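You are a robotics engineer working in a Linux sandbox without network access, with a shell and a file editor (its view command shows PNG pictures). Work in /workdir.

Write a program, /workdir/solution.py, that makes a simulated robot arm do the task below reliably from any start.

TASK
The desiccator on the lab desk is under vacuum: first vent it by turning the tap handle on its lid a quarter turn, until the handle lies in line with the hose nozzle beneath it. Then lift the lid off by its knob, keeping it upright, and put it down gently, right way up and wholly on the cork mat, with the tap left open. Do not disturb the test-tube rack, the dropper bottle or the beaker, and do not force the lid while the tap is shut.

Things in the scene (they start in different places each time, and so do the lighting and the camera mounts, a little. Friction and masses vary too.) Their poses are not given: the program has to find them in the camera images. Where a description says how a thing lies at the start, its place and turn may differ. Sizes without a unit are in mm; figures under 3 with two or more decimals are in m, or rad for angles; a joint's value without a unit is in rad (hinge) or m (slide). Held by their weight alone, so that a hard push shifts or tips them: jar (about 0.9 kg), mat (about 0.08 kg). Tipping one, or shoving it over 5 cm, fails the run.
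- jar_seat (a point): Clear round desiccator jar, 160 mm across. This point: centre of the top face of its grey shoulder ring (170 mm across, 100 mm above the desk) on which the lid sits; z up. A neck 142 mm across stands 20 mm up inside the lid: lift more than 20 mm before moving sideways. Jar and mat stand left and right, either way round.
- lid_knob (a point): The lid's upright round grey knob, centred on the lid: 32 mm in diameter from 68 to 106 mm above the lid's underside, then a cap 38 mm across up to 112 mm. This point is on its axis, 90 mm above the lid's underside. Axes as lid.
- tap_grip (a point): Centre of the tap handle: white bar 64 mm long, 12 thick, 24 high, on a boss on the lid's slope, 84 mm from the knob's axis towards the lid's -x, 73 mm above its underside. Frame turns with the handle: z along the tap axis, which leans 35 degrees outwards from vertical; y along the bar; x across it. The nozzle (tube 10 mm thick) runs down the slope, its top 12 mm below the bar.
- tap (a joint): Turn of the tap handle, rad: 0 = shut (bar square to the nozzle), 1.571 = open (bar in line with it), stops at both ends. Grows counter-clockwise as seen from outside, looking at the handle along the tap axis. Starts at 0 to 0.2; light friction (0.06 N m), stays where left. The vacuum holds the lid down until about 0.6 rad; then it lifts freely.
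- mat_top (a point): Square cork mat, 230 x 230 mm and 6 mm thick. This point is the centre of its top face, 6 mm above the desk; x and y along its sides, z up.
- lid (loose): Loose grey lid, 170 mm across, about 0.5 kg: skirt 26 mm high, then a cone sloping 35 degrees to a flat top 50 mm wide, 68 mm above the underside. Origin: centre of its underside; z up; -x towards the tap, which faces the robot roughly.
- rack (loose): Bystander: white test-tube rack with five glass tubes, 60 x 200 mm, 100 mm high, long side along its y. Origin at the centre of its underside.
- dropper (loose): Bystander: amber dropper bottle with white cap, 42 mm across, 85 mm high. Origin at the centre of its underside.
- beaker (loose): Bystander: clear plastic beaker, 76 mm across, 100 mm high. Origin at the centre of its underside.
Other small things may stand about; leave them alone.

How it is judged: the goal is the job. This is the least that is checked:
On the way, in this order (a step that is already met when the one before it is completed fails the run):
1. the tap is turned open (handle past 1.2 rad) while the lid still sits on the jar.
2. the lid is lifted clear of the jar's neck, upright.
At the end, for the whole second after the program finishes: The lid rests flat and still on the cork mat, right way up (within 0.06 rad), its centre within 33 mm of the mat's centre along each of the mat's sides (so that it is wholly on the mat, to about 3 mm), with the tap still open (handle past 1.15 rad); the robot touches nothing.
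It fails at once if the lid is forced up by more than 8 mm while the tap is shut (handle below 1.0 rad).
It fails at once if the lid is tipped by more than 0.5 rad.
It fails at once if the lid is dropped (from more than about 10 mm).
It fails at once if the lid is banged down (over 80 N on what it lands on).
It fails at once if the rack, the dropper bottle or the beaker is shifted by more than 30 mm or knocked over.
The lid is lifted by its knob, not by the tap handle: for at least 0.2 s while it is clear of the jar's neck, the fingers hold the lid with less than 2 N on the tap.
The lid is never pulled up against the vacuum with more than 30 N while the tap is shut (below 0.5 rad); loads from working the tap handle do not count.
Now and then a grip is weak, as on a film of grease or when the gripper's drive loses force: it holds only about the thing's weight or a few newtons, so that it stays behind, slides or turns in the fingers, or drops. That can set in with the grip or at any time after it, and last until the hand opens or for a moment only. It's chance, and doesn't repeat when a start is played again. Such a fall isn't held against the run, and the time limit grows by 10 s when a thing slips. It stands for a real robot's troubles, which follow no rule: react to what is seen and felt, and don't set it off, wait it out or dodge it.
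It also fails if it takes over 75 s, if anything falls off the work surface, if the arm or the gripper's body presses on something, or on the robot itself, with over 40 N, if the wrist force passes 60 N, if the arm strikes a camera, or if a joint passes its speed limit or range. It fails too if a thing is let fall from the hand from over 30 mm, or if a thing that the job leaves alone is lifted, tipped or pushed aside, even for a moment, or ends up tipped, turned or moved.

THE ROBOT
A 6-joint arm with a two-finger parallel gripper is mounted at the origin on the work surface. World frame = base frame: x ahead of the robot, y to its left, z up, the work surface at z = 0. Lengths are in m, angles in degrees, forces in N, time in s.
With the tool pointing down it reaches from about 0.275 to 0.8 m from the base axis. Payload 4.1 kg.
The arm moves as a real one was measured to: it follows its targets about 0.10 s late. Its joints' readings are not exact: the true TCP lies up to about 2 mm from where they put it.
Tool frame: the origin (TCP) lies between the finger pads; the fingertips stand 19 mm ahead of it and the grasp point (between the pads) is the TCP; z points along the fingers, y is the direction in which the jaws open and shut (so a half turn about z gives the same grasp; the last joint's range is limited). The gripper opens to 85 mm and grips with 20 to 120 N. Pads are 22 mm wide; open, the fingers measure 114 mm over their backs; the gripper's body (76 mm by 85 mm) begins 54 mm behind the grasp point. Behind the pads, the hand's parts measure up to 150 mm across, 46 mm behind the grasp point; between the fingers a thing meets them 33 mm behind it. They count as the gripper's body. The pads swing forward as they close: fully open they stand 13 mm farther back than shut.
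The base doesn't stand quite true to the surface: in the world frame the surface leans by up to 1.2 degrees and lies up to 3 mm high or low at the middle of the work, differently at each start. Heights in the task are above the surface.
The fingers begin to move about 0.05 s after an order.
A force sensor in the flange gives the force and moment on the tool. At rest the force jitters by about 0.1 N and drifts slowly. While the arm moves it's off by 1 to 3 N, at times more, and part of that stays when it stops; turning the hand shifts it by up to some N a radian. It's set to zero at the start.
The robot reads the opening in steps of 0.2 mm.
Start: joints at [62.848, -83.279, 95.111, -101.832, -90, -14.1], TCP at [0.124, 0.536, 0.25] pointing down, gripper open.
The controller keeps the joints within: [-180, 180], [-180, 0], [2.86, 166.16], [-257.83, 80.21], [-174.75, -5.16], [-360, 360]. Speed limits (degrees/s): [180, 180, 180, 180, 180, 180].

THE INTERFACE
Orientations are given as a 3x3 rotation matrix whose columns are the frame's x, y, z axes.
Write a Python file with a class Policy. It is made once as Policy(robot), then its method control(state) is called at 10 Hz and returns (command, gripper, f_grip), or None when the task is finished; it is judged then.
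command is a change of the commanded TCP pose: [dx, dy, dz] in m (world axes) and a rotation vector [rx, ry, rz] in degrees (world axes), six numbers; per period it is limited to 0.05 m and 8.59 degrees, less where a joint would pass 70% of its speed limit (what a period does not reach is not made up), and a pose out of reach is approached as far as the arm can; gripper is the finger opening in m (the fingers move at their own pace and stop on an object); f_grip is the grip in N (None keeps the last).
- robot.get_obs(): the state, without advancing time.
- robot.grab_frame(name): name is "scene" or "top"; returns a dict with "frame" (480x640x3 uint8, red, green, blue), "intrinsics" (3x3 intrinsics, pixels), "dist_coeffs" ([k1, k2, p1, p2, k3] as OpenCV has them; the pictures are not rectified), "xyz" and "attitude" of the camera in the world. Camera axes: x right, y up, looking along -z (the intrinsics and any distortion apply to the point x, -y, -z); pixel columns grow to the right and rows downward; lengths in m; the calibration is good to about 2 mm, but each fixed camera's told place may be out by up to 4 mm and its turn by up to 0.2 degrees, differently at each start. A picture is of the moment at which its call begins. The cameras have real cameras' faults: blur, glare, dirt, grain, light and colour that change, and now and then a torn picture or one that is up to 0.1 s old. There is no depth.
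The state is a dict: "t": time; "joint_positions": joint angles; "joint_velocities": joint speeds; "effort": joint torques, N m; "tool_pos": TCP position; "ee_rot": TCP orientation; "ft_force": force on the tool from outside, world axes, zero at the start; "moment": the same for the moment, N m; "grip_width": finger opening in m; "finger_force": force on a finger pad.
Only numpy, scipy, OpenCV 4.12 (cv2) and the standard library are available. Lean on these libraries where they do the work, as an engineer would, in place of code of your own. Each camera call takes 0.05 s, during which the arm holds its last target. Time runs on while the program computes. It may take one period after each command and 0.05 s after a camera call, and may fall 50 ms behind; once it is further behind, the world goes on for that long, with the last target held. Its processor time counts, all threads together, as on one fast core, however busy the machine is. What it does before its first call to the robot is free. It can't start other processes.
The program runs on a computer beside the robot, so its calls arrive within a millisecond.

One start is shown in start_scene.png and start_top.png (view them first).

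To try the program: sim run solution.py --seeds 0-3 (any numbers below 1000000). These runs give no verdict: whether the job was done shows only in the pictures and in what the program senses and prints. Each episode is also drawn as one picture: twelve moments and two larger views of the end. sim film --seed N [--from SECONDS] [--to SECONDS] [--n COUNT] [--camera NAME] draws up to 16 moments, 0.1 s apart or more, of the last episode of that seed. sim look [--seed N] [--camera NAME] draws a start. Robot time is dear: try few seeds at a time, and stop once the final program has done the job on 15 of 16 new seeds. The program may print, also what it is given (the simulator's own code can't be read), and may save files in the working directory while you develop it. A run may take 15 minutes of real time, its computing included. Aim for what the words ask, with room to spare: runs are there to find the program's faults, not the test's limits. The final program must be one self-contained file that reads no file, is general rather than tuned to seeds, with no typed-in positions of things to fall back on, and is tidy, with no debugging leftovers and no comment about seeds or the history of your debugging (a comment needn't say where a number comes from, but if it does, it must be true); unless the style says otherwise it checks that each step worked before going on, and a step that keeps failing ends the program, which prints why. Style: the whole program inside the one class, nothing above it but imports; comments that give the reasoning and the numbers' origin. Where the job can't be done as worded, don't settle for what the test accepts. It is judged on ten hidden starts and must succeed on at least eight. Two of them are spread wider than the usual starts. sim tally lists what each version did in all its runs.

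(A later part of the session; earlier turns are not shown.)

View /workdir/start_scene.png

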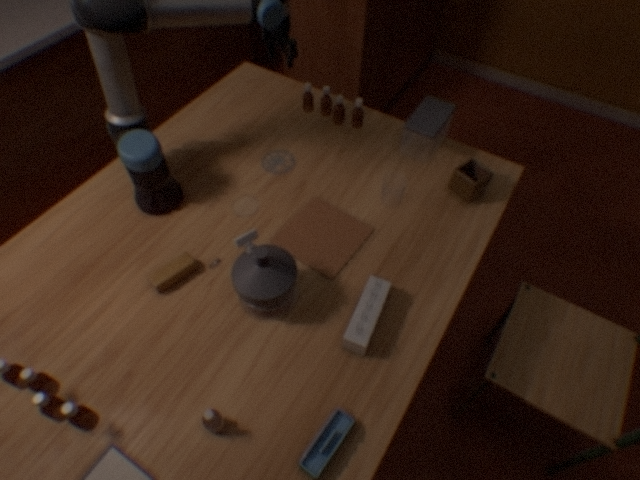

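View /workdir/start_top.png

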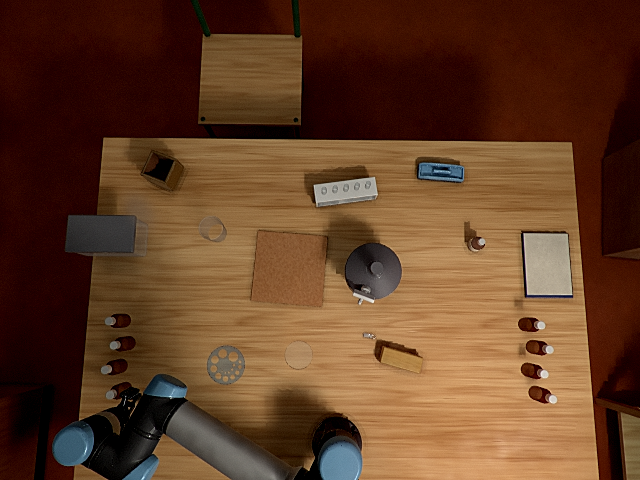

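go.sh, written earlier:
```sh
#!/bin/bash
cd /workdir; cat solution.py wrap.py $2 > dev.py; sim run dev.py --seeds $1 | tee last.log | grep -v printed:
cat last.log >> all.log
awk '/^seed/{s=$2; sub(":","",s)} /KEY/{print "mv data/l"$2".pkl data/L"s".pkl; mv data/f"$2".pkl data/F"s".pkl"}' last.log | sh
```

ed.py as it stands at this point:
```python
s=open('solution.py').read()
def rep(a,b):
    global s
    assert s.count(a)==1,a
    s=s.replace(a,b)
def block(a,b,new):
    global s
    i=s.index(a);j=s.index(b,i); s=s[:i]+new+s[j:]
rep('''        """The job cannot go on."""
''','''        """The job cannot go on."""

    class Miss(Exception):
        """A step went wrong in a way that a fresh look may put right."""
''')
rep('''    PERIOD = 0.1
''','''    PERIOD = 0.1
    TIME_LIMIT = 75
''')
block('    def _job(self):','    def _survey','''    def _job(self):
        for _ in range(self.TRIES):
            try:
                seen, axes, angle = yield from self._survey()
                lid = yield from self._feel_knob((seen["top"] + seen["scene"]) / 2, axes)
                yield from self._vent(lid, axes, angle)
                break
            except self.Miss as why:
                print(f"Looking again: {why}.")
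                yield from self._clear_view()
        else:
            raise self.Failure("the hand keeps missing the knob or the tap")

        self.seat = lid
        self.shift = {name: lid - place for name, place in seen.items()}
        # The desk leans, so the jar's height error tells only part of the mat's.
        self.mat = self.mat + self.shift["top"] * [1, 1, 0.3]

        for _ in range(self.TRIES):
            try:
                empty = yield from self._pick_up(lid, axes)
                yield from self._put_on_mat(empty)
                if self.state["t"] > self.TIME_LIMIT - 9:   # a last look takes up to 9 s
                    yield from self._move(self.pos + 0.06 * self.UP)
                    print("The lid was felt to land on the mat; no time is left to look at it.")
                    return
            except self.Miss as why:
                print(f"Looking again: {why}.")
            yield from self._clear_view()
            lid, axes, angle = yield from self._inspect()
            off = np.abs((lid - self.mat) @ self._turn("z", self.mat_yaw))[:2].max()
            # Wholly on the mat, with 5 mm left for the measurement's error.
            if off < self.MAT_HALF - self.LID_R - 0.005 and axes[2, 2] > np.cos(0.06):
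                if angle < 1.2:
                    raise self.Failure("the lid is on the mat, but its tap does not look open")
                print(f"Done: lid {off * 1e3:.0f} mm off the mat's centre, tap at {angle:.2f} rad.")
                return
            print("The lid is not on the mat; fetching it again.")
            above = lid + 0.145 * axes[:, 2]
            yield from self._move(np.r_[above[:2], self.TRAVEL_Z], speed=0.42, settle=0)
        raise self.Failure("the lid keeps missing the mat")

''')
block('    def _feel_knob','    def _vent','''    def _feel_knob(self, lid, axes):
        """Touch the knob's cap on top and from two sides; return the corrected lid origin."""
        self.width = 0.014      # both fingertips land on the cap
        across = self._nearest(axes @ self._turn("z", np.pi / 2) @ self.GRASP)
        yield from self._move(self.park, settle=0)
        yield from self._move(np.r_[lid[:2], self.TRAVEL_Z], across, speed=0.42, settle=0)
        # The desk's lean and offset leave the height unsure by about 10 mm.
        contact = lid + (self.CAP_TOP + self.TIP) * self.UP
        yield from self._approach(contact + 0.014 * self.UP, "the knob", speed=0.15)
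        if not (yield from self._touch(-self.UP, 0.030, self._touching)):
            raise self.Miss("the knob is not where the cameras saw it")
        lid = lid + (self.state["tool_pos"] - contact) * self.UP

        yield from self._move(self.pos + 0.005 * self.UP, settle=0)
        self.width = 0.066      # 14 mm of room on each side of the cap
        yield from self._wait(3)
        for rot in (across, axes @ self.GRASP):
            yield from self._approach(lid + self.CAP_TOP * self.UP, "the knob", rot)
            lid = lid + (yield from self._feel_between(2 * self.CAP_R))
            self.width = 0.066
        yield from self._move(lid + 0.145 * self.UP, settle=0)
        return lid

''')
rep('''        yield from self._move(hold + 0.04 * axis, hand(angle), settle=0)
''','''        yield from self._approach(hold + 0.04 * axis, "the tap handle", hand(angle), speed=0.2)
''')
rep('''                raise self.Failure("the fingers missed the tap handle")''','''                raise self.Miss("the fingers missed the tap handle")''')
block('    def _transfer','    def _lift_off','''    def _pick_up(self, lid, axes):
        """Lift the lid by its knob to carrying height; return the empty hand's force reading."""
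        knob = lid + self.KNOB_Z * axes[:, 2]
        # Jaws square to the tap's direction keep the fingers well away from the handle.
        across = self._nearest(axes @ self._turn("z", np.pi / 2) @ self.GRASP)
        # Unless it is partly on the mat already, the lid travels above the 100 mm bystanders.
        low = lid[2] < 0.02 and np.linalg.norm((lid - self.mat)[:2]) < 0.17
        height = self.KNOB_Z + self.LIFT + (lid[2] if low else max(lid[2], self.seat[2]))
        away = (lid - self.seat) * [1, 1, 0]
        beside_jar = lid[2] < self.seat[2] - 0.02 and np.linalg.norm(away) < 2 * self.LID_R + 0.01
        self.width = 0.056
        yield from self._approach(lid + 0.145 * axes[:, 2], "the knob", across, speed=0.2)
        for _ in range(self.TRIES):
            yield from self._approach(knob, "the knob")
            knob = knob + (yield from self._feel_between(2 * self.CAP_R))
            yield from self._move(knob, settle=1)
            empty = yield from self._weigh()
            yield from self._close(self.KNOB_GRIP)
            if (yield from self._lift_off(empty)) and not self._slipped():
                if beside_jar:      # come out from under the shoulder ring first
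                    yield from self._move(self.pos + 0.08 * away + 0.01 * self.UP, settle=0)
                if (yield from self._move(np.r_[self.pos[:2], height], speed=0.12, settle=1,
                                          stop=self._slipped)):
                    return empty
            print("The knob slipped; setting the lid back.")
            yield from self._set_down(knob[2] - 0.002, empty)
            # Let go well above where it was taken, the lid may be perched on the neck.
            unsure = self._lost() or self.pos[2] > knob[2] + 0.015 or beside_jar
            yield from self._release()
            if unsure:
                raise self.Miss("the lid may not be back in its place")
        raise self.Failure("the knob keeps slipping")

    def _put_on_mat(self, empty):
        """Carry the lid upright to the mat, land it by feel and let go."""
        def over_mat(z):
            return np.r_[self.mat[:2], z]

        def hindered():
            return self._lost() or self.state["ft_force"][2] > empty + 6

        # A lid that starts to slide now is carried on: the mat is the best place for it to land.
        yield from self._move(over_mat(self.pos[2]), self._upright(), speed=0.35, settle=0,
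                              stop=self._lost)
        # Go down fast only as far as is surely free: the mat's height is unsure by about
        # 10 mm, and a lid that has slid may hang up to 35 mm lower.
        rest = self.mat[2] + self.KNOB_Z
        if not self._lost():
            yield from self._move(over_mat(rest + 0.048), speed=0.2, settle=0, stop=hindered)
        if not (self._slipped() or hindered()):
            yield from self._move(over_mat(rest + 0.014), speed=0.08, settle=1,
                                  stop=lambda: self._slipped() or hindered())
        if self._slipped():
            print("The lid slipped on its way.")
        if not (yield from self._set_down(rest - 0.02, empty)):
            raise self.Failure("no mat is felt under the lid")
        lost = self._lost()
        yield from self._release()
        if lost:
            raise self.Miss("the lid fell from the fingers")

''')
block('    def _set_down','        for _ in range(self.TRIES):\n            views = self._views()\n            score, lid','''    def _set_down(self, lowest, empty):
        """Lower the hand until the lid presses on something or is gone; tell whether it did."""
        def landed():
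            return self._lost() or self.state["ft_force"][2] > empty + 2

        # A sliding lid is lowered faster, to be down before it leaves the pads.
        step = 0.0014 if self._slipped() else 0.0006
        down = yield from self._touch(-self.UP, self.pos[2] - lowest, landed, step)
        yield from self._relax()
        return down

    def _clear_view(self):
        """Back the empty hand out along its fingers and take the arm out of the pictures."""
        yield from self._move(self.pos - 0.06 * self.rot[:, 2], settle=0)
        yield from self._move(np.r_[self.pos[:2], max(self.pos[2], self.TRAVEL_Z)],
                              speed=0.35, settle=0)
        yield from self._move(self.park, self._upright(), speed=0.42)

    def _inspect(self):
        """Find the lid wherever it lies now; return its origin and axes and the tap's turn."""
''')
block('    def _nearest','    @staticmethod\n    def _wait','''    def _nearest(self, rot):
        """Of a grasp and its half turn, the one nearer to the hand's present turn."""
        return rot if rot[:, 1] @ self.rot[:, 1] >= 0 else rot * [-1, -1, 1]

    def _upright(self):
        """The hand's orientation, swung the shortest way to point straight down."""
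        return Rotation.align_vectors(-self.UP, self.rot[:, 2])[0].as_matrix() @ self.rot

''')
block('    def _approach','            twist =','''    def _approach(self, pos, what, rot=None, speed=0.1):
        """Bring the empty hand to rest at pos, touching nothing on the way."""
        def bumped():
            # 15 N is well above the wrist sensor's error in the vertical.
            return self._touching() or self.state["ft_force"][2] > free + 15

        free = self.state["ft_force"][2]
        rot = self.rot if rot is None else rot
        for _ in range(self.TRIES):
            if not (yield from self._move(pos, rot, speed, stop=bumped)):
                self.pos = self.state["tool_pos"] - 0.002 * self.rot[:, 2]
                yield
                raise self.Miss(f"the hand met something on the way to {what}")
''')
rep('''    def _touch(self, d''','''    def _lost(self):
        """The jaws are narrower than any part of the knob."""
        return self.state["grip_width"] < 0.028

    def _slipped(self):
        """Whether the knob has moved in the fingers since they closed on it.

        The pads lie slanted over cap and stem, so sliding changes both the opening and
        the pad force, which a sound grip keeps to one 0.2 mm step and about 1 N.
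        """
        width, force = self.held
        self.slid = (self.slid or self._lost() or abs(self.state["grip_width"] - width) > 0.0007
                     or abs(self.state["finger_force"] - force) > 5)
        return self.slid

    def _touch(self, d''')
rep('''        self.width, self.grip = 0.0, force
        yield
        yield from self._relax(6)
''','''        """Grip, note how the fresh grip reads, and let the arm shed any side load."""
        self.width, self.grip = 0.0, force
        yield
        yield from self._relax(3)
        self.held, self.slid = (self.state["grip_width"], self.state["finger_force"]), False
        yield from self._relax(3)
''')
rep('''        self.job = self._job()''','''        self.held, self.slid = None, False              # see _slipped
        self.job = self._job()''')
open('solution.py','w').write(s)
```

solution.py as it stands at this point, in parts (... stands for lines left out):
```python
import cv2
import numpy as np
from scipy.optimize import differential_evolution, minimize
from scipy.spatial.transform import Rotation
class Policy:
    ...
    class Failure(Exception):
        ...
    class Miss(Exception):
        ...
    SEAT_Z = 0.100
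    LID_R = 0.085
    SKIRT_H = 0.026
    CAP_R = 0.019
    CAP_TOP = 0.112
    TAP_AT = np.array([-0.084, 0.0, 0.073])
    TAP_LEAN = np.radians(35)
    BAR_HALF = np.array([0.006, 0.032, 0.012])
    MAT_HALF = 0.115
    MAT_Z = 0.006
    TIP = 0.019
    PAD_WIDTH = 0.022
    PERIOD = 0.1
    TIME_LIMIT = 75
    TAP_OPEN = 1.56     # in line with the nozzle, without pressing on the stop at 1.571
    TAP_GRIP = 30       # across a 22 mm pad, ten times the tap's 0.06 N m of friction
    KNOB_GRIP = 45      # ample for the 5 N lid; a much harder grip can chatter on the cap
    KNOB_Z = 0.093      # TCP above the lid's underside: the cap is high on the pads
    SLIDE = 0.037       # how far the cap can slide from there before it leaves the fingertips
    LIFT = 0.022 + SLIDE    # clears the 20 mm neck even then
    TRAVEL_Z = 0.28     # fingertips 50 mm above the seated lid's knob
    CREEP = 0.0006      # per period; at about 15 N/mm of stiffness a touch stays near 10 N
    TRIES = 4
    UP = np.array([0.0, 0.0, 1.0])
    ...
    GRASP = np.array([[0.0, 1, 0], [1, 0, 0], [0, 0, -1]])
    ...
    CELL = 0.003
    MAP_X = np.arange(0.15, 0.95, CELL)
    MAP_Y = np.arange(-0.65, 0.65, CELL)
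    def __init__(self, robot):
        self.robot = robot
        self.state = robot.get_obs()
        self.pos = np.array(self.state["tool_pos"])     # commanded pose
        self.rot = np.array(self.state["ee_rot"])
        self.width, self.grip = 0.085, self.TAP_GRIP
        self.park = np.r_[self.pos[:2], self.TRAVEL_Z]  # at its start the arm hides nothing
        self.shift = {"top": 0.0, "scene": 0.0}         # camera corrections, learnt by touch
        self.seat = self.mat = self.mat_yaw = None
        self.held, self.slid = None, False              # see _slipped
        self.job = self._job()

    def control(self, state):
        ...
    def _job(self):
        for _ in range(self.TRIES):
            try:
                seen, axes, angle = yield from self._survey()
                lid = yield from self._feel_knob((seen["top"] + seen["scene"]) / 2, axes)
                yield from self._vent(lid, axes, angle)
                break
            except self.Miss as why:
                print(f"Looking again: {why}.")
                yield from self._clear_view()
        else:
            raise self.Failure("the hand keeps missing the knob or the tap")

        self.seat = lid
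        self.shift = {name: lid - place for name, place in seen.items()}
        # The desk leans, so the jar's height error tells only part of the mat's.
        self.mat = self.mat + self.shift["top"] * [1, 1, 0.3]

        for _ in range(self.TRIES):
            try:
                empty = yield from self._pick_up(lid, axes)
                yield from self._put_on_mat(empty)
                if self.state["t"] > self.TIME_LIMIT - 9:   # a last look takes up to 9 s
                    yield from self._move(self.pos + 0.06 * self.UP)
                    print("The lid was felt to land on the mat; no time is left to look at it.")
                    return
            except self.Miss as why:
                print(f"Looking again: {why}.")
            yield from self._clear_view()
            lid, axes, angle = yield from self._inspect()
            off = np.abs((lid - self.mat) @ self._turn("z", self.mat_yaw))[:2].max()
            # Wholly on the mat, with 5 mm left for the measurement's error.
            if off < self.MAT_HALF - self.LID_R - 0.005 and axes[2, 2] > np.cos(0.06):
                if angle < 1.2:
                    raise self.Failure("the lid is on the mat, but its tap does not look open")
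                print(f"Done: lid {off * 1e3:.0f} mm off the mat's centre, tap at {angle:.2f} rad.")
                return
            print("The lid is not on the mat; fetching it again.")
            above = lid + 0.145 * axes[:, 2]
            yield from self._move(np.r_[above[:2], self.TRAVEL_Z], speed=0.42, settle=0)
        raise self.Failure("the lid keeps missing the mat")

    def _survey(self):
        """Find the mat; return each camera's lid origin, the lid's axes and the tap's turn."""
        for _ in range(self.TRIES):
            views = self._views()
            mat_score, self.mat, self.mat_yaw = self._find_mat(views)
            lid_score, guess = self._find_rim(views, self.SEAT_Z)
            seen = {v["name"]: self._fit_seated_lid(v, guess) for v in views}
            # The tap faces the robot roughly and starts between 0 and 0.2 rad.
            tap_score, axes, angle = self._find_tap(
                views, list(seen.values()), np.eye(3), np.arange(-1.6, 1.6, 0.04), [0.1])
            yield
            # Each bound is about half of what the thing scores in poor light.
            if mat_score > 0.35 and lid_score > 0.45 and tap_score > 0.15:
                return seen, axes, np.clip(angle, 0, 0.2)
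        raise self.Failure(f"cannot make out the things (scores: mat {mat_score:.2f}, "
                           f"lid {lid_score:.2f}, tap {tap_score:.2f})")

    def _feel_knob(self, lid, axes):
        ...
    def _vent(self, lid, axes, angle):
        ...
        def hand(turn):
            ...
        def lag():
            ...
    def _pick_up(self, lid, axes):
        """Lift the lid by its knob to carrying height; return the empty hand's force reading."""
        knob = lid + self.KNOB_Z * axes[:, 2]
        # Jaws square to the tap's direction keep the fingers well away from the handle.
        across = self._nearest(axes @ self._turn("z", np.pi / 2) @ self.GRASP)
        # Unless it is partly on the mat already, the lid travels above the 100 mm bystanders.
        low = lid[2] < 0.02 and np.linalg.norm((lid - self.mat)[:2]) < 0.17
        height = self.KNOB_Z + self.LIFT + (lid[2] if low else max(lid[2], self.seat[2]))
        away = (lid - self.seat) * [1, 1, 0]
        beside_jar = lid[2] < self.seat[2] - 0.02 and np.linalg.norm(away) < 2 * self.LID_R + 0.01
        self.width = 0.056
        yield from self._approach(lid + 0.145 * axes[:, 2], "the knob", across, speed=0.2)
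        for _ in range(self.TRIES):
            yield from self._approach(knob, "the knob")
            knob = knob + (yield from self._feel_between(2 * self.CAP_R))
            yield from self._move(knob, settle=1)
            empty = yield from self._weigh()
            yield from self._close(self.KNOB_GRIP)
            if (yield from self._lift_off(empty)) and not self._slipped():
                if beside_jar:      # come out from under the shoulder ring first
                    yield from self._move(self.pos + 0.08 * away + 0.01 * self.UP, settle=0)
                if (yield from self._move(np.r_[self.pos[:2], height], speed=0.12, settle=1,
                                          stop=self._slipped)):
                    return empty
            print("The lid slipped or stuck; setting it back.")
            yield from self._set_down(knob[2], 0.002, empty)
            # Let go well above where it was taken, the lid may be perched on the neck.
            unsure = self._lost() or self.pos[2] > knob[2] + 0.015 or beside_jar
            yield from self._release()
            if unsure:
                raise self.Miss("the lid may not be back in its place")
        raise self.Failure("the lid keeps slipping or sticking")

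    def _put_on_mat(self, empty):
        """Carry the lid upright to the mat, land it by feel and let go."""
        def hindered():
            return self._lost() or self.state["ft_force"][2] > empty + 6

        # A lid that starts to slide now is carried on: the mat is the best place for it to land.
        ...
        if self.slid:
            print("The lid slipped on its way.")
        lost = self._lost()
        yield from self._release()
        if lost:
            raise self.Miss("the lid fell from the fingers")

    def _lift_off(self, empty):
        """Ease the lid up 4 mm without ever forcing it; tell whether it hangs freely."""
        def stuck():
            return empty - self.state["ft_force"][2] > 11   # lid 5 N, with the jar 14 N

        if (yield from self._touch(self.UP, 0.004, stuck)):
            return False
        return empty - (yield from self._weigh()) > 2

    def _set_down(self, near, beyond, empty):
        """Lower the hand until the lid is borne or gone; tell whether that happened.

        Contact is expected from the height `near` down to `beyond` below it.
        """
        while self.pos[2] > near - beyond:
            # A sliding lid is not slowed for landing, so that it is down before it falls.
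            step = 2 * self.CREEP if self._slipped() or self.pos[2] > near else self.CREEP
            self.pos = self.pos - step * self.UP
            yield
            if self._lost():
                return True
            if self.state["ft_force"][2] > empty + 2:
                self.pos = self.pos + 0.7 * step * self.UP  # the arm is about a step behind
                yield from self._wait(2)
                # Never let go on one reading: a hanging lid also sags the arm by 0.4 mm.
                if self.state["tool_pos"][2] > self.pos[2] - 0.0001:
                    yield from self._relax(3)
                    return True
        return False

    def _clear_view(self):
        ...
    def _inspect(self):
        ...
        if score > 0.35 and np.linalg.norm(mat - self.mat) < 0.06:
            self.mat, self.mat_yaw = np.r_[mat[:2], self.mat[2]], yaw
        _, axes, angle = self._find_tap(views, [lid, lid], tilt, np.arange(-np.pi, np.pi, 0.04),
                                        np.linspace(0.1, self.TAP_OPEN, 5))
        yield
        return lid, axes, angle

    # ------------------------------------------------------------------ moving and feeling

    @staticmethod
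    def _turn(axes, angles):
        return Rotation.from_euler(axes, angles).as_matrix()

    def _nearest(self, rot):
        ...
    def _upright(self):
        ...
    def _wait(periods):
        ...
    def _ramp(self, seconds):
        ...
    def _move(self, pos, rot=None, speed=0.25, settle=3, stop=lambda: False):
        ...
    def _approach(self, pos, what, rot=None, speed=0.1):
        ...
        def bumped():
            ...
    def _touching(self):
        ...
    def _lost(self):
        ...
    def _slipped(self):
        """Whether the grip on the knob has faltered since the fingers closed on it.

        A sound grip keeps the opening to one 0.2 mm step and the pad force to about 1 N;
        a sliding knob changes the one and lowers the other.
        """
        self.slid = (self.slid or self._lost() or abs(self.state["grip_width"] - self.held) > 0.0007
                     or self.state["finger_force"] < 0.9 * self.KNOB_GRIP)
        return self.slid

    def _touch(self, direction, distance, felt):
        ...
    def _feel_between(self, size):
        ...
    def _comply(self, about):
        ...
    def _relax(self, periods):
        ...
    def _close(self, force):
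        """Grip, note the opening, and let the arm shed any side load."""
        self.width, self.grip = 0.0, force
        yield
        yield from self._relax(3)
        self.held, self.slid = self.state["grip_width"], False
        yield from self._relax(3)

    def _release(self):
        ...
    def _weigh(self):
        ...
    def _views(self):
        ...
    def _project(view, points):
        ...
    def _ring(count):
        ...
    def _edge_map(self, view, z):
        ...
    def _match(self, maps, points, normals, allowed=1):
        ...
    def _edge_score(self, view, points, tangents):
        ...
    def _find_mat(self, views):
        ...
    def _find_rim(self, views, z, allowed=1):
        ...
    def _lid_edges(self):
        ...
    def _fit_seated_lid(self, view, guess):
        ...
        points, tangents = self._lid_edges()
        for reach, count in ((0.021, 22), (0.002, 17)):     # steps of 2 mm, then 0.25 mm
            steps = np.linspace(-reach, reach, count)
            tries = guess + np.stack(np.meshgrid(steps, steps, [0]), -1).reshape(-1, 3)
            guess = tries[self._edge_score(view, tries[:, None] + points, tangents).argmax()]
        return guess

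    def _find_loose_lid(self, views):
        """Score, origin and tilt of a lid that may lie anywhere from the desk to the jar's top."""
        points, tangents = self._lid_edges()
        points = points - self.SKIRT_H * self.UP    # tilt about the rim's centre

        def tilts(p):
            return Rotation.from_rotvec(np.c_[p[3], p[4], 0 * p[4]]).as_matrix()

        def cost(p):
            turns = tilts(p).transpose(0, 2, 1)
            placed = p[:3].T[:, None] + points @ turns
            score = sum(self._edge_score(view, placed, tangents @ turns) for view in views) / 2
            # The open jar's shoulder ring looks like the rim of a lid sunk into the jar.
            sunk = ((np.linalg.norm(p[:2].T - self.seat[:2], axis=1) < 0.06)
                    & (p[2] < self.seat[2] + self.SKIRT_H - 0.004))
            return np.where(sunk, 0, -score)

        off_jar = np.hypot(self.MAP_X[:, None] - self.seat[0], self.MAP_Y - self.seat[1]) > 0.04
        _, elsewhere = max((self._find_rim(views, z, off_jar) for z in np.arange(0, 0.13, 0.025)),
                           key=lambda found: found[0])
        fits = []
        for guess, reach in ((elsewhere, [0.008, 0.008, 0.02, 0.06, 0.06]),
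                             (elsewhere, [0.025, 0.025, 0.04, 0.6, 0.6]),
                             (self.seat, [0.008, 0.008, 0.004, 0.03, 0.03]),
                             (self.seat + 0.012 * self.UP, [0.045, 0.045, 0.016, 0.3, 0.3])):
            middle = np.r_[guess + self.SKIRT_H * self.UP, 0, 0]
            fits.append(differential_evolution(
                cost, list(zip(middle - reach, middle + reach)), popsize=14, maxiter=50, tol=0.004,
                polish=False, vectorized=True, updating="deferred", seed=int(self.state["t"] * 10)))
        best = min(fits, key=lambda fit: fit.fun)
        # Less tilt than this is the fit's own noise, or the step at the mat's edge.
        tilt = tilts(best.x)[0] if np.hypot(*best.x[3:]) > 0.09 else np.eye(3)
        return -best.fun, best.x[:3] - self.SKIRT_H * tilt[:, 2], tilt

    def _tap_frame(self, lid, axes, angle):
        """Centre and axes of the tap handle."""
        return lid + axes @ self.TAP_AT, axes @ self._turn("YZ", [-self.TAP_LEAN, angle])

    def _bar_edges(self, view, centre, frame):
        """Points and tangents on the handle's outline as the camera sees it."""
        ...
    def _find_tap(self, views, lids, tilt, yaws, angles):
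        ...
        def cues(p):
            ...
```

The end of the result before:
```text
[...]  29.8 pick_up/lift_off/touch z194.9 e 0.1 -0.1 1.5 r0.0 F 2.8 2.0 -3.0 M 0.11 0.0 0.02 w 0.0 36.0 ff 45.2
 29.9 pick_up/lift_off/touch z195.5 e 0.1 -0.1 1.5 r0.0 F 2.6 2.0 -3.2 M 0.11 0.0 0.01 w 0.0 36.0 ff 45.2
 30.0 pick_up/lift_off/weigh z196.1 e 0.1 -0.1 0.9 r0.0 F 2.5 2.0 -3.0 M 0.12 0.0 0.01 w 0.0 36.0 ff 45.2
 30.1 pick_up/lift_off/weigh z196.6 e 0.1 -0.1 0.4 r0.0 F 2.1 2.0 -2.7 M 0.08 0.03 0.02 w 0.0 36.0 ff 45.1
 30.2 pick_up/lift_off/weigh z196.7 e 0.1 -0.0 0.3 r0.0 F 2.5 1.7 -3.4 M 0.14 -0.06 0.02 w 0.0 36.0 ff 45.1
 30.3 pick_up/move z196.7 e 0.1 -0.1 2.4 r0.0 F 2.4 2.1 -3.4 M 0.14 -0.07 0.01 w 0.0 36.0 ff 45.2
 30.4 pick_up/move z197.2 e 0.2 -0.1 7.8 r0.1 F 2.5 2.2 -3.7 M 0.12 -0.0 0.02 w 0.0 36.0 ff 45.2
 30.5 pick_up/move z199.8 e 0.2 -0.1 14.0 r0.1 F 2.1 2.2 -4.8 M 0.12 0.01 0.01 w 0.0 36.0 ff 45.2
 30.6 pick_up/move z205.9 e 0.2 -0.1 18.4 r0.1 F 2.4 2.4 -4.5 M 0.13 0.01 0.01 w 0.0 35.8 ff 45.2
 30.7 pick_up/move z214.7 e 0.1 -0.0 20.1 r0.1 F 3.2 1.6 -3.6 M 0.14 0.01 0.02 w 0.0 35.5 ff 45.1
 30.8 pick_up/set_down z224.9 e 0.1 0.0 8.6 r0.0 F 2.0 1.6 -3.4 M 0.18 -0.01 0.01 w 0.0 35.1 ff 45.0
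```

```bash
cd /workdir; cat > tv3.py <<'E'
import pickle,cv2,numpy as np,glob,solution
from multiprocessing import Pool
cv2.setNumThreads(1)
st=pickle.load(open('data/s0.pkl','rb'))['st']
class R:
    def __init__(s,sh): s.it=iter(sh)
    def get_obs(s): return st
    def grab_frame(s,n): return next(s.it)[1]
de=solution.differential_evolution
def one(k):
    sh,seat,shift,mat=pickle.load(open(f'data/F{k}.pkl','rb'));out=[]
    for i in range(12,len(sh),12):
        p=solution.Policy(R(sh[i:i+12]));p.seat=seat;p.shift=shift;V=p._views();F=[]
        solution.differential_evolution=lambda *a,**kw:(F.append(de(*a,**kw)),F[-1])[1]
        p._find_loose_lid(V);o=f'{k} '
        for f in F:
            T=solution.Rotation.from_rotvec([*f.x[3:],0]).as_matrix();l=f.x[:3]-.026*T[:,2]
            P,Tn=p._lid_edges();cap=[p._edge_score(v,l+P[72:]@T.T,Tn[72:]@T.T) for v in V]
            t=p._find_tap(V,[l,l],T,np.arange(-np.pi,np.pi,.04),[1.56])
            c,fr=p._tap_frame(l,t[1],t[2]); e=np.mean([p._edge_score(v,*p._bar_edges(v,c,fr)) for v in V])
            o+='| %.3f t%.2f cap %.2f tap %.2f %.2f '%(-f.fun,np.hypot(*f.x[3:]),np.mean(cap),t[0],e)
        out.append(o)
    return out
for o in Pool(4).map(one,range(1,21)):
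    for l in o: print(l)
E
python3 tv3.py
```

```text
2 | 0.447 t0.03 cap 0.40 tap 1.17 0.47 | 0.447 t0.02 cap 0.40 tap 1.16 0.47 | 0.347 t0.04 cap 0.20 tap 0.19 0.18 | 0.395 t0.33 cap 0.29 tap 0.17 0.15 
3 | 0.463 t0.02 cap 0.31 tap 0.92 0.46 | 0.463 t0.02 cap 0.31 tap 0.93 0.46 | 0.299 t0.03 cap 0.16 tap 0.19 0.19 | 0.348 t0.20 cap 0.18 tap 0.18 0.19 
4 | 0.503 t0.02 cap 0.48 tap 1.04 0.44 | 0.503 t0.01 cap 0.48 tap 1.04 0.44 | 0.361 t0.03 cap 0.30 tap 0.20 0.18 | 0.391 t0.21 cap 0.29 tap 0.26 0.17 
5 | 0.436 t0.01 cap 0.42 tap 0.77 0.37 | 0.435 t0.01 cap 0.42 tap 0.76 0.37 | 0.315 t0.04 cap 0.22 tap 0.07 0.12 | 0.348 t0.24 cap 0.21 tap 0.14 0.13 
6 | 0.468 t0.01 cap 0.44 tap 1.06 0.47 | 0.468 t0.01 cap 0.44 tap 1.08 0.47 | 0.348 t0.04 cap 0.23 tap 0.15 0.16 | 0.375 t0.18 cap 0.22 tap 0.18 0.18 
7 | 0.434 t0.02 cap 0.39 tap 1.18 0.53 | 0.434 t0.02 cap 0.39 tap 1.15 0.53 | 0.350 t0.04 cap 0.17 tap 0.20 0.15 | 0.375 t0.20 cap 0.20 tap 0.22 0.20 
8 | 0.490 t0.02 cap 0.45 tap 1.09 0.46 | 0.489 t0.02 cap 0.45 tap 1.08 0.46 | 0.370 t0.03 cap 0.22 tap 0.29 0.15 | 0.382 t0.13 cap 0.30 tap 0.22 0.17 
9 | 0.420 t0.01 cap 0.37 tap 0.79 0.37 | 0.420 t0.01 cap 0.37 tap 0.80 0.37 | 0.270 t0.04 cap 0.21 tap 0.23 0.17 | 0.291 t0.16 cap 0.28 tap 0.13 0.15 
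10 | 0.456 t0.01 cap 0.45 tap 0.69 0.36 | 0.456 t0.02 cap 0.46 tap 0.69 0.37 | 0.317 t0.04 cap 0.17 tap 0.19 0.17 | 0.349 t0.22 cap 0.27 tap 0.22 0.18 
11 | 0.190 t0.04 cap 0.14 tap 0.19 0.22 | 0.202 t0.48 cap 0.19 tap 0.18 0.14 | 0.371 t0.01 cap 0.32 tap 0.42 0.26 | 0.371 t0.01 cap 0.32 tap 0.41 0.25 
11 | 0.379 t0.01 cap 0.32 tap 0.67 0.33 | 0.378 t0.01 cap 0.32 tap 0.68 0.33 | 0.272 t0.04 cap 0.14 tap 0.09 0.12 | 0.305 t0.26 cap 0.20 tap 0.15 0.14 
12 | 0.409 t0.00 cap 0.39 tap 0.82 0.39 | 0.409 t0.01 cap 0.39 tap 0.81 0.39 | 0.312 t0.04 cap 0.22 tap 0.24 0.17 | 0.337 t0.21 cap 0.21 tap 0.21 0.14 
13 | 0.429 t0.02 cap 0.37 tap 0.98 0.45 | 0.429 t0.02 cap 0.37 tap 0.96 0.45 | 0.341 t0.02 cap 0.20 tap 0.18 0.15 | 0.376 t0.20 cap 0.27 tap 0.25 0.17 
14 | 0.429 t0.01 cap 0.40 tap 0.98 0.49 | 0.429 t0.00 cap 0.40 tap 0.98 0.49 | 0.294 t0.04 cap 0.14 tap 0.27 0.16 | 0.344 t0.22 cap 0.24 tap 0.28 0.19 
15 | 0.443 t0.02 cap 0.40 tap 0.92 0.40 | 0.442 t0.02 cap 0.40 tap 0.92 0.41 | 0.307 t0.04 cap 0.19 tap 0.25 0.13 | 0.335 t0.21 cap 0.18 tap 0.23 0.16 
16 | 0.188 t0.06 cap 0.14 tap 0.38 0.17 | 0.204 t0.27 cap 0.18 tap 0.30 0.19 | 0.398 t0.01 cap 0.38 tap 0.76 0.34 | 0.398 t0.01 cap 0.38 tap 0.75 0.34 
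16 | 0.427 t0.02 cap 0.41 tap 1.18 0.48 | 0.427 t0.02 cap 0.41 tap 1.20 0.49 | 0.276 t0.04 cap 0.14 tap 0.09 0.12 | 0.308 t0.20 cap 0.26 tap 0.10 0.14 
17 | 0.274 t0.07 cap 0.23 tap 0.12 0.21 | 0.325 t0.57 cap 0.28 tap 0.06 0.17 | 0.296 t0.03 cap 0.14 tap 0.11 0.14 | 0.350 t0.28 cap 0.28 tap 0.09 0.21 
17 | 0.272 t0.07 cap 0.22 tap 0.11 0.20 | 0.310 t0.64 cap 0.26 tap 0.18 0.16 | 0.292 t0.03 cap 0.14 tap 0.14 0.15 | 0.341 t0.23 cap 0.25 tap 0.15 0.17 
18 | 0.472 t0.03 cap 0.45 tap 0.92 0.45 | 0.473 t0.02 cap 0.46 tap 0.93 0.45 | 0.301 t0.02 cap 0.17 tap 0.15 0.16 | 0.341 t0.26 cap 0.21 tap 0.26 0.19 
18 | 0.467 t0.02 cap 0.44 tap 0.89 0.42 | 0.467 t0.01 cap 0.45 tap 0.89 0.42 | 0.297 t0.03 cap 0.18 tap 0.14 0.15 | 0.340 t0.26 cap 0.22 tap 0.27 0.19 
19 | 0.452 t0.05 cap 0.38 tap 1.09 0.44 | 0.452 t0.04 cap 0.38 tap 1.09 0.44 | 0.341 t0.04 cap 0.20 tap 0.23 0.14 | 0.386 t0.21 cap 0.23 tap 0.25 0.16 
19 | 0.444 t0.01 cap 0.39 tap 1.22 0.49 | 0.444 t0.01 cap 0.39 tap 1.21 0.49 | 0.341 t0.04 cap 0.16 tap 0.23 0.14 | 0.387 t0.21 cap 0.23 tap 0.25 0.15 
20 | 0.451 t0.05 cap 0.45 tap 1.07 0.44 | 0.451 t0.06 cap 0.45 tap 1.07 0.44 | 0.355 t0.04 cap 0.29 tap 0.28 0.14 | 0.386 t0.21 cap 0.28 tap 0.40 0.20 
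20 | 0.455 t0.01 cap 0.43 tap 0.98 0.39 | 0.455 t0.02 cap 0.43 tap 0.96 0.39 | 0.361 t0.04 cap 0.28 tap 0.36 0.19 | 0.389 t0.19 cap 0.28 tap 0.37 0.19
```

```bash
cd /workdir; cp edh.py ed4.py; cat >> ed4.py <<'E'
rep('''        self.seat = self.mat = self.mat_yaw = None
''','''        self.seat = self.mat = self.mat_yaw = None
        self.tap_score = None                           # how plainly the tap shows in this light
''')
rep('''                return seen, axes, np.clip''','''                self.tap_score = tap_score
                return seen, axes, np.clip''')
block('    def _lift_off','    def _set_down','''    def _lift_off(self, empty):
        """Ease the lid up a little without ever forcing it; tell whether it hangs freely."""
        def stuck():
            return empty - self.state["ft_force"][2] > 11   # lid 5 N, with the jar 14 N

        start = self.pos
        if (yield from self._touch(self.UP, 0.004, stuck)):
            return False
        # Pads dragging up the knob feel much like the lid's weight. A dip tells them
        # apart: a lid that stayed behind then pushes back, one that came along still hangs.
        yield from self._move(start + 0.009 * self.UP, settle=1)
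        yield from self._move(start + 0.004 * self.UP, settle=1)
        hangs = empty - (yield from self._weigh()) > 2
        self.held, self.slid = self.state["grip_width"], not hangs
        return not self._slipped()

''')
rep('''            if (yield from self._lift_off(empty)) and not self._slipped():''','''            if self._lost():
                yield from self._release()
                raise self.Miss("the fingers missed the knob")
            self.held, self.slid = self.state["grip_width"], False
            if (yield from self._lift_off(empty)):''')
rep('''        """Grip, note the opening, and let the arm shed any side load."""''','''        """Grip, and let the arm shed any side load."""''')
rep('''        yield from self._relax(3)
        self.held, self.slid = self.state["grip_width"], False
        yield from self._relax(3)
''','''        yield from self._relax(6)
''')
rep("self.held) > 0.0007","self.held) > 0.0003")
block('''        for _ in range(self.TRIES):
            views = self._views()
            score, lid, tilt''','    # ------------------------------------------------------------------ moving','''        yaws, angles = np.arange(-np.pi, np.pi, 0.04), np.linspace(0.1, self.TAP_OPEN, 3)
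        for _ in range(self.TRIES):
            views = self._views()
            found = []
            for rim_score, lid, tilt in self._fit_loose_lid(views):
                # The open jar has a rim much like the lid's, but no tap.
                tap_score, axes, angle = self._find_tap(views, [lid, lid], tilt, yaws, angles)
                if tap_score > 0.45 * self.tap_score:
                    found.append((rim_score + 0.3 * tap_score, lid, axes, angle))
            yield
            if found:
                # A falling lid may have nudged the mat.
                score, mat, yaw = self._find_mat(views)
                if score > 0.35 and np.linalg.norm(mat - self.mat) < 0.06:
                    self.mat, self.mat_yaw = np.r_[mat[:2], self.mat[2]], yaw
                yield
                return max(found, key=lambda fit: fit[0])[1:]
        raise self.Failure("the lid is nowhere to be seen the right way up")

''')
rep('''    def _find_loose_lid(self, views):
        """Score, origin and tilt of a lid that may lie anywhere from the desk to the jar's top."""''','''    def _fit_loose_lid(self, views):
        """Score, origin and tilt of the best lid fit away from the jar, and of the best on it."""''')
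block('''        fits = []
        for guess, reach in''','    def _tap_frame','''        # Each place is searched narrowly for a level lid and widely for one that lies askew.
        return [best(search(elsewhere, [0.008, 0.008, 0.02, 0.06, 0.06]),
                     search(elsewhere, [0.025, 0.025, 0.04, 0.6, 0.6])),
                best(search(self.seat, [0.008, 0.008, 0.004, 0.03, 0.03]),
                     search(self.seat + 0.012 * self.UP, [0.045, 0.045, 0.016, 0.3, 0.3]))]

''')
rep('''        off_jar = np.hypot''','''        def search(guess, reach):
            middle = np.r_[guess + self.SKIRT_H * self.UP, 0, 0]
            return differential_evolution(
                cost, list(zip(middle - reach, middle + reach)), popsize=14, maxiter=50, tol=0.004,
                polish=False, vectorized=True, updating="deferred", seed=self.rng)

        def best(*fits):
            fit = min(fits, key=lambda result: result.fun)
            # Less tilt than this is the fit's own noise, or the step at the mat's edge.
            tilt = tilts(fit.x)[0] if np.hypot(*fit.x[3:]) > 0.08 else np.eye(3)
            return -fit.fun, fit.x[:3] - self.SKIRT_H * tilt[:, 2], tilt

        off_jar = np.hypot''')
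rep('''        self.job = self._job()''','''        self.rng = np.random.default_rng(0)
        self.job = self._job()''')
open('solution.py','w').write(s)
E
python3 ed4.py
python3 - <<'E'
s=open('/workdir/wrap.py').read()
s=s[:s.index('    def _find_loose_lid')]+'''    def _inspect(s):
        r=yield from super()._inspect(); print('loose',r[0].round(4),r[1][:,2].round(2),round(r[2],2)); return r
'''
open('/workdir/wrap.py','w').write(s)
E
for a in "21 2" "22 3" "23 4" "24 1"; do set -- $a
cat > x4.py <<E

P1=Policy
class Policy(P1):
    n=0; TMAX=73
    def hook(s,o):
        if 'put_on_mat' in s.tag():
            s.n+=1
            if $2<=s.n<$2+2: return o[0],0.042,o[2]
        return o
E
./go.sh $1 x4.py; done
```

```text
seed 21: ran (63.44 s, 3.64 s of it while the program computed)
  peaks (forces smoothed over 0.04 s; joint_speed as a share of its limit): {'wrist_N': 6.62, 'joint_speed': 0.5}
    The lid slipped on its way.
    Looking again: the lid fell from the fingers.
    loose [0.6304 0.1808 0.1128] [ 0.02 -0.15  0.99] 1.52
    The lid is not on the mat; fetching it again.
    loose [ 0.4868 -0.2386  0.0105] [0. 0. 1.] 1.54
    Done: lid 2 mm off the mat's centre, tap at 1.54 rad.
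    KEY 593855 seat [0.631 0.185 0.101] mat [ 0.489 -0.239  0.006] {'top': [-1.9, -3.8, 0.9], 'scene': [3.1, -2.1, 0.9]}
seed 21 drawn, picture: /workdir/pics/film_86_21.png
1 run
seed 22: ran (43.87 s, 4.57 s of it while the program computed)
  peaks (forces smoothed over 0.04 s; joint_speed as a share of its limit): {'wrist_N': 7.04, 'joint_speed': 0.55}
    The lid slipped on its way.
    Looking again: the lid fell from the fingers.
    Giving up at 42.6 s: the lid is nowhere to be seen the right way up.
    KEY 745719 seat [0.558 0.177 0.099] mat [ 0.474 -0.123  0.006] {'top': [2.8, 2.0, -0.9], 'scene': [2.6, 0.2, -0.9]}
seed 22 drawn, picture: /workdir/pics/film_87_22.png
1 run
seed 23: stopped at 53.28 s: the program stopped with an error, or used up its computing time (53.28 s, 6.47 s of it while the program computed)
  peaks (forces smoothed over 0.04 s; joint_speed as a share of its limit): {'wrist_N': 23.92, 'joint_speed': 0.46}
    Traceback (most recent call last):
      File "/workdir/dev.py", line 700, in control
        pickle.dump((s.robot.shots,s.seat,s.shift,s.mat),open(f'/workdir/data/f{k}.pkl','wb'))
        ~~~~~~~~~~~^^^^^^^^^^^^^^^^^^^^^^^^^^^^^^^^^^^^^^^^^^^^^^^^^^^^^^^^^^^^^^^^^^^^^^^^^^^
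    OSError: [Errno 27] File too large
    The lid slipped on its way.
    Looking again: the lid fell from the fingers.
    loose [ 0.5759  0.313  -0.0008] [-0.28 -0.1   0.96] -0.02
    The lid is not on the mat; fetching it again.
    Looking again: the hand met something on the way to the knob.
    Giving up at 53.3 s: the lid is nowhere to be seen the right way up.
    KEY 11722 seat [0.629 0.271 0.102] mat [ 0.555 -0.074  0.007] {'top': [0.1, 4.6, 2.0], 'scene': [0.8, 0.1, 2.0]}
seed 23 drawn, picture: /workdir/pics/film_88_23.png
1 run
seed 24: ran (65.99 s, 3.59 s of it while the program computed)
  peaks (forces smoothed over 0.04 s; joint_speed as a share of its limit): {'wrist_N': 9.78, 'joint_speed': 0.41}
    The lid slipped on its way.
    Looking again: the lid fell from the fingers.
    loose [ 0.5737 -0.2181  0.0958] [0. 0. 1.] 1.5
    The lid is not on the mat; fetching it again.
    loose [0.4923 0.2219 0.0042] [0. 0. 1.] 1.55
    Done: lid 1 mm off the mat's centre, tap at 1.55 rad.
    KEY 773592 seat [ 0.573 -0.22   0.097] mat [0.492 0.223 0.005] {'top': [6.1, -8.6, -2.5], 'scene': [-0.9, -0.6, -2.5]}
seed 24 drawn, picture: /workdir/pics/film_89_24.png
1 run
```

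View /workdir/pics/film_87_22.png

View /workdir/pics/film_88_23.png

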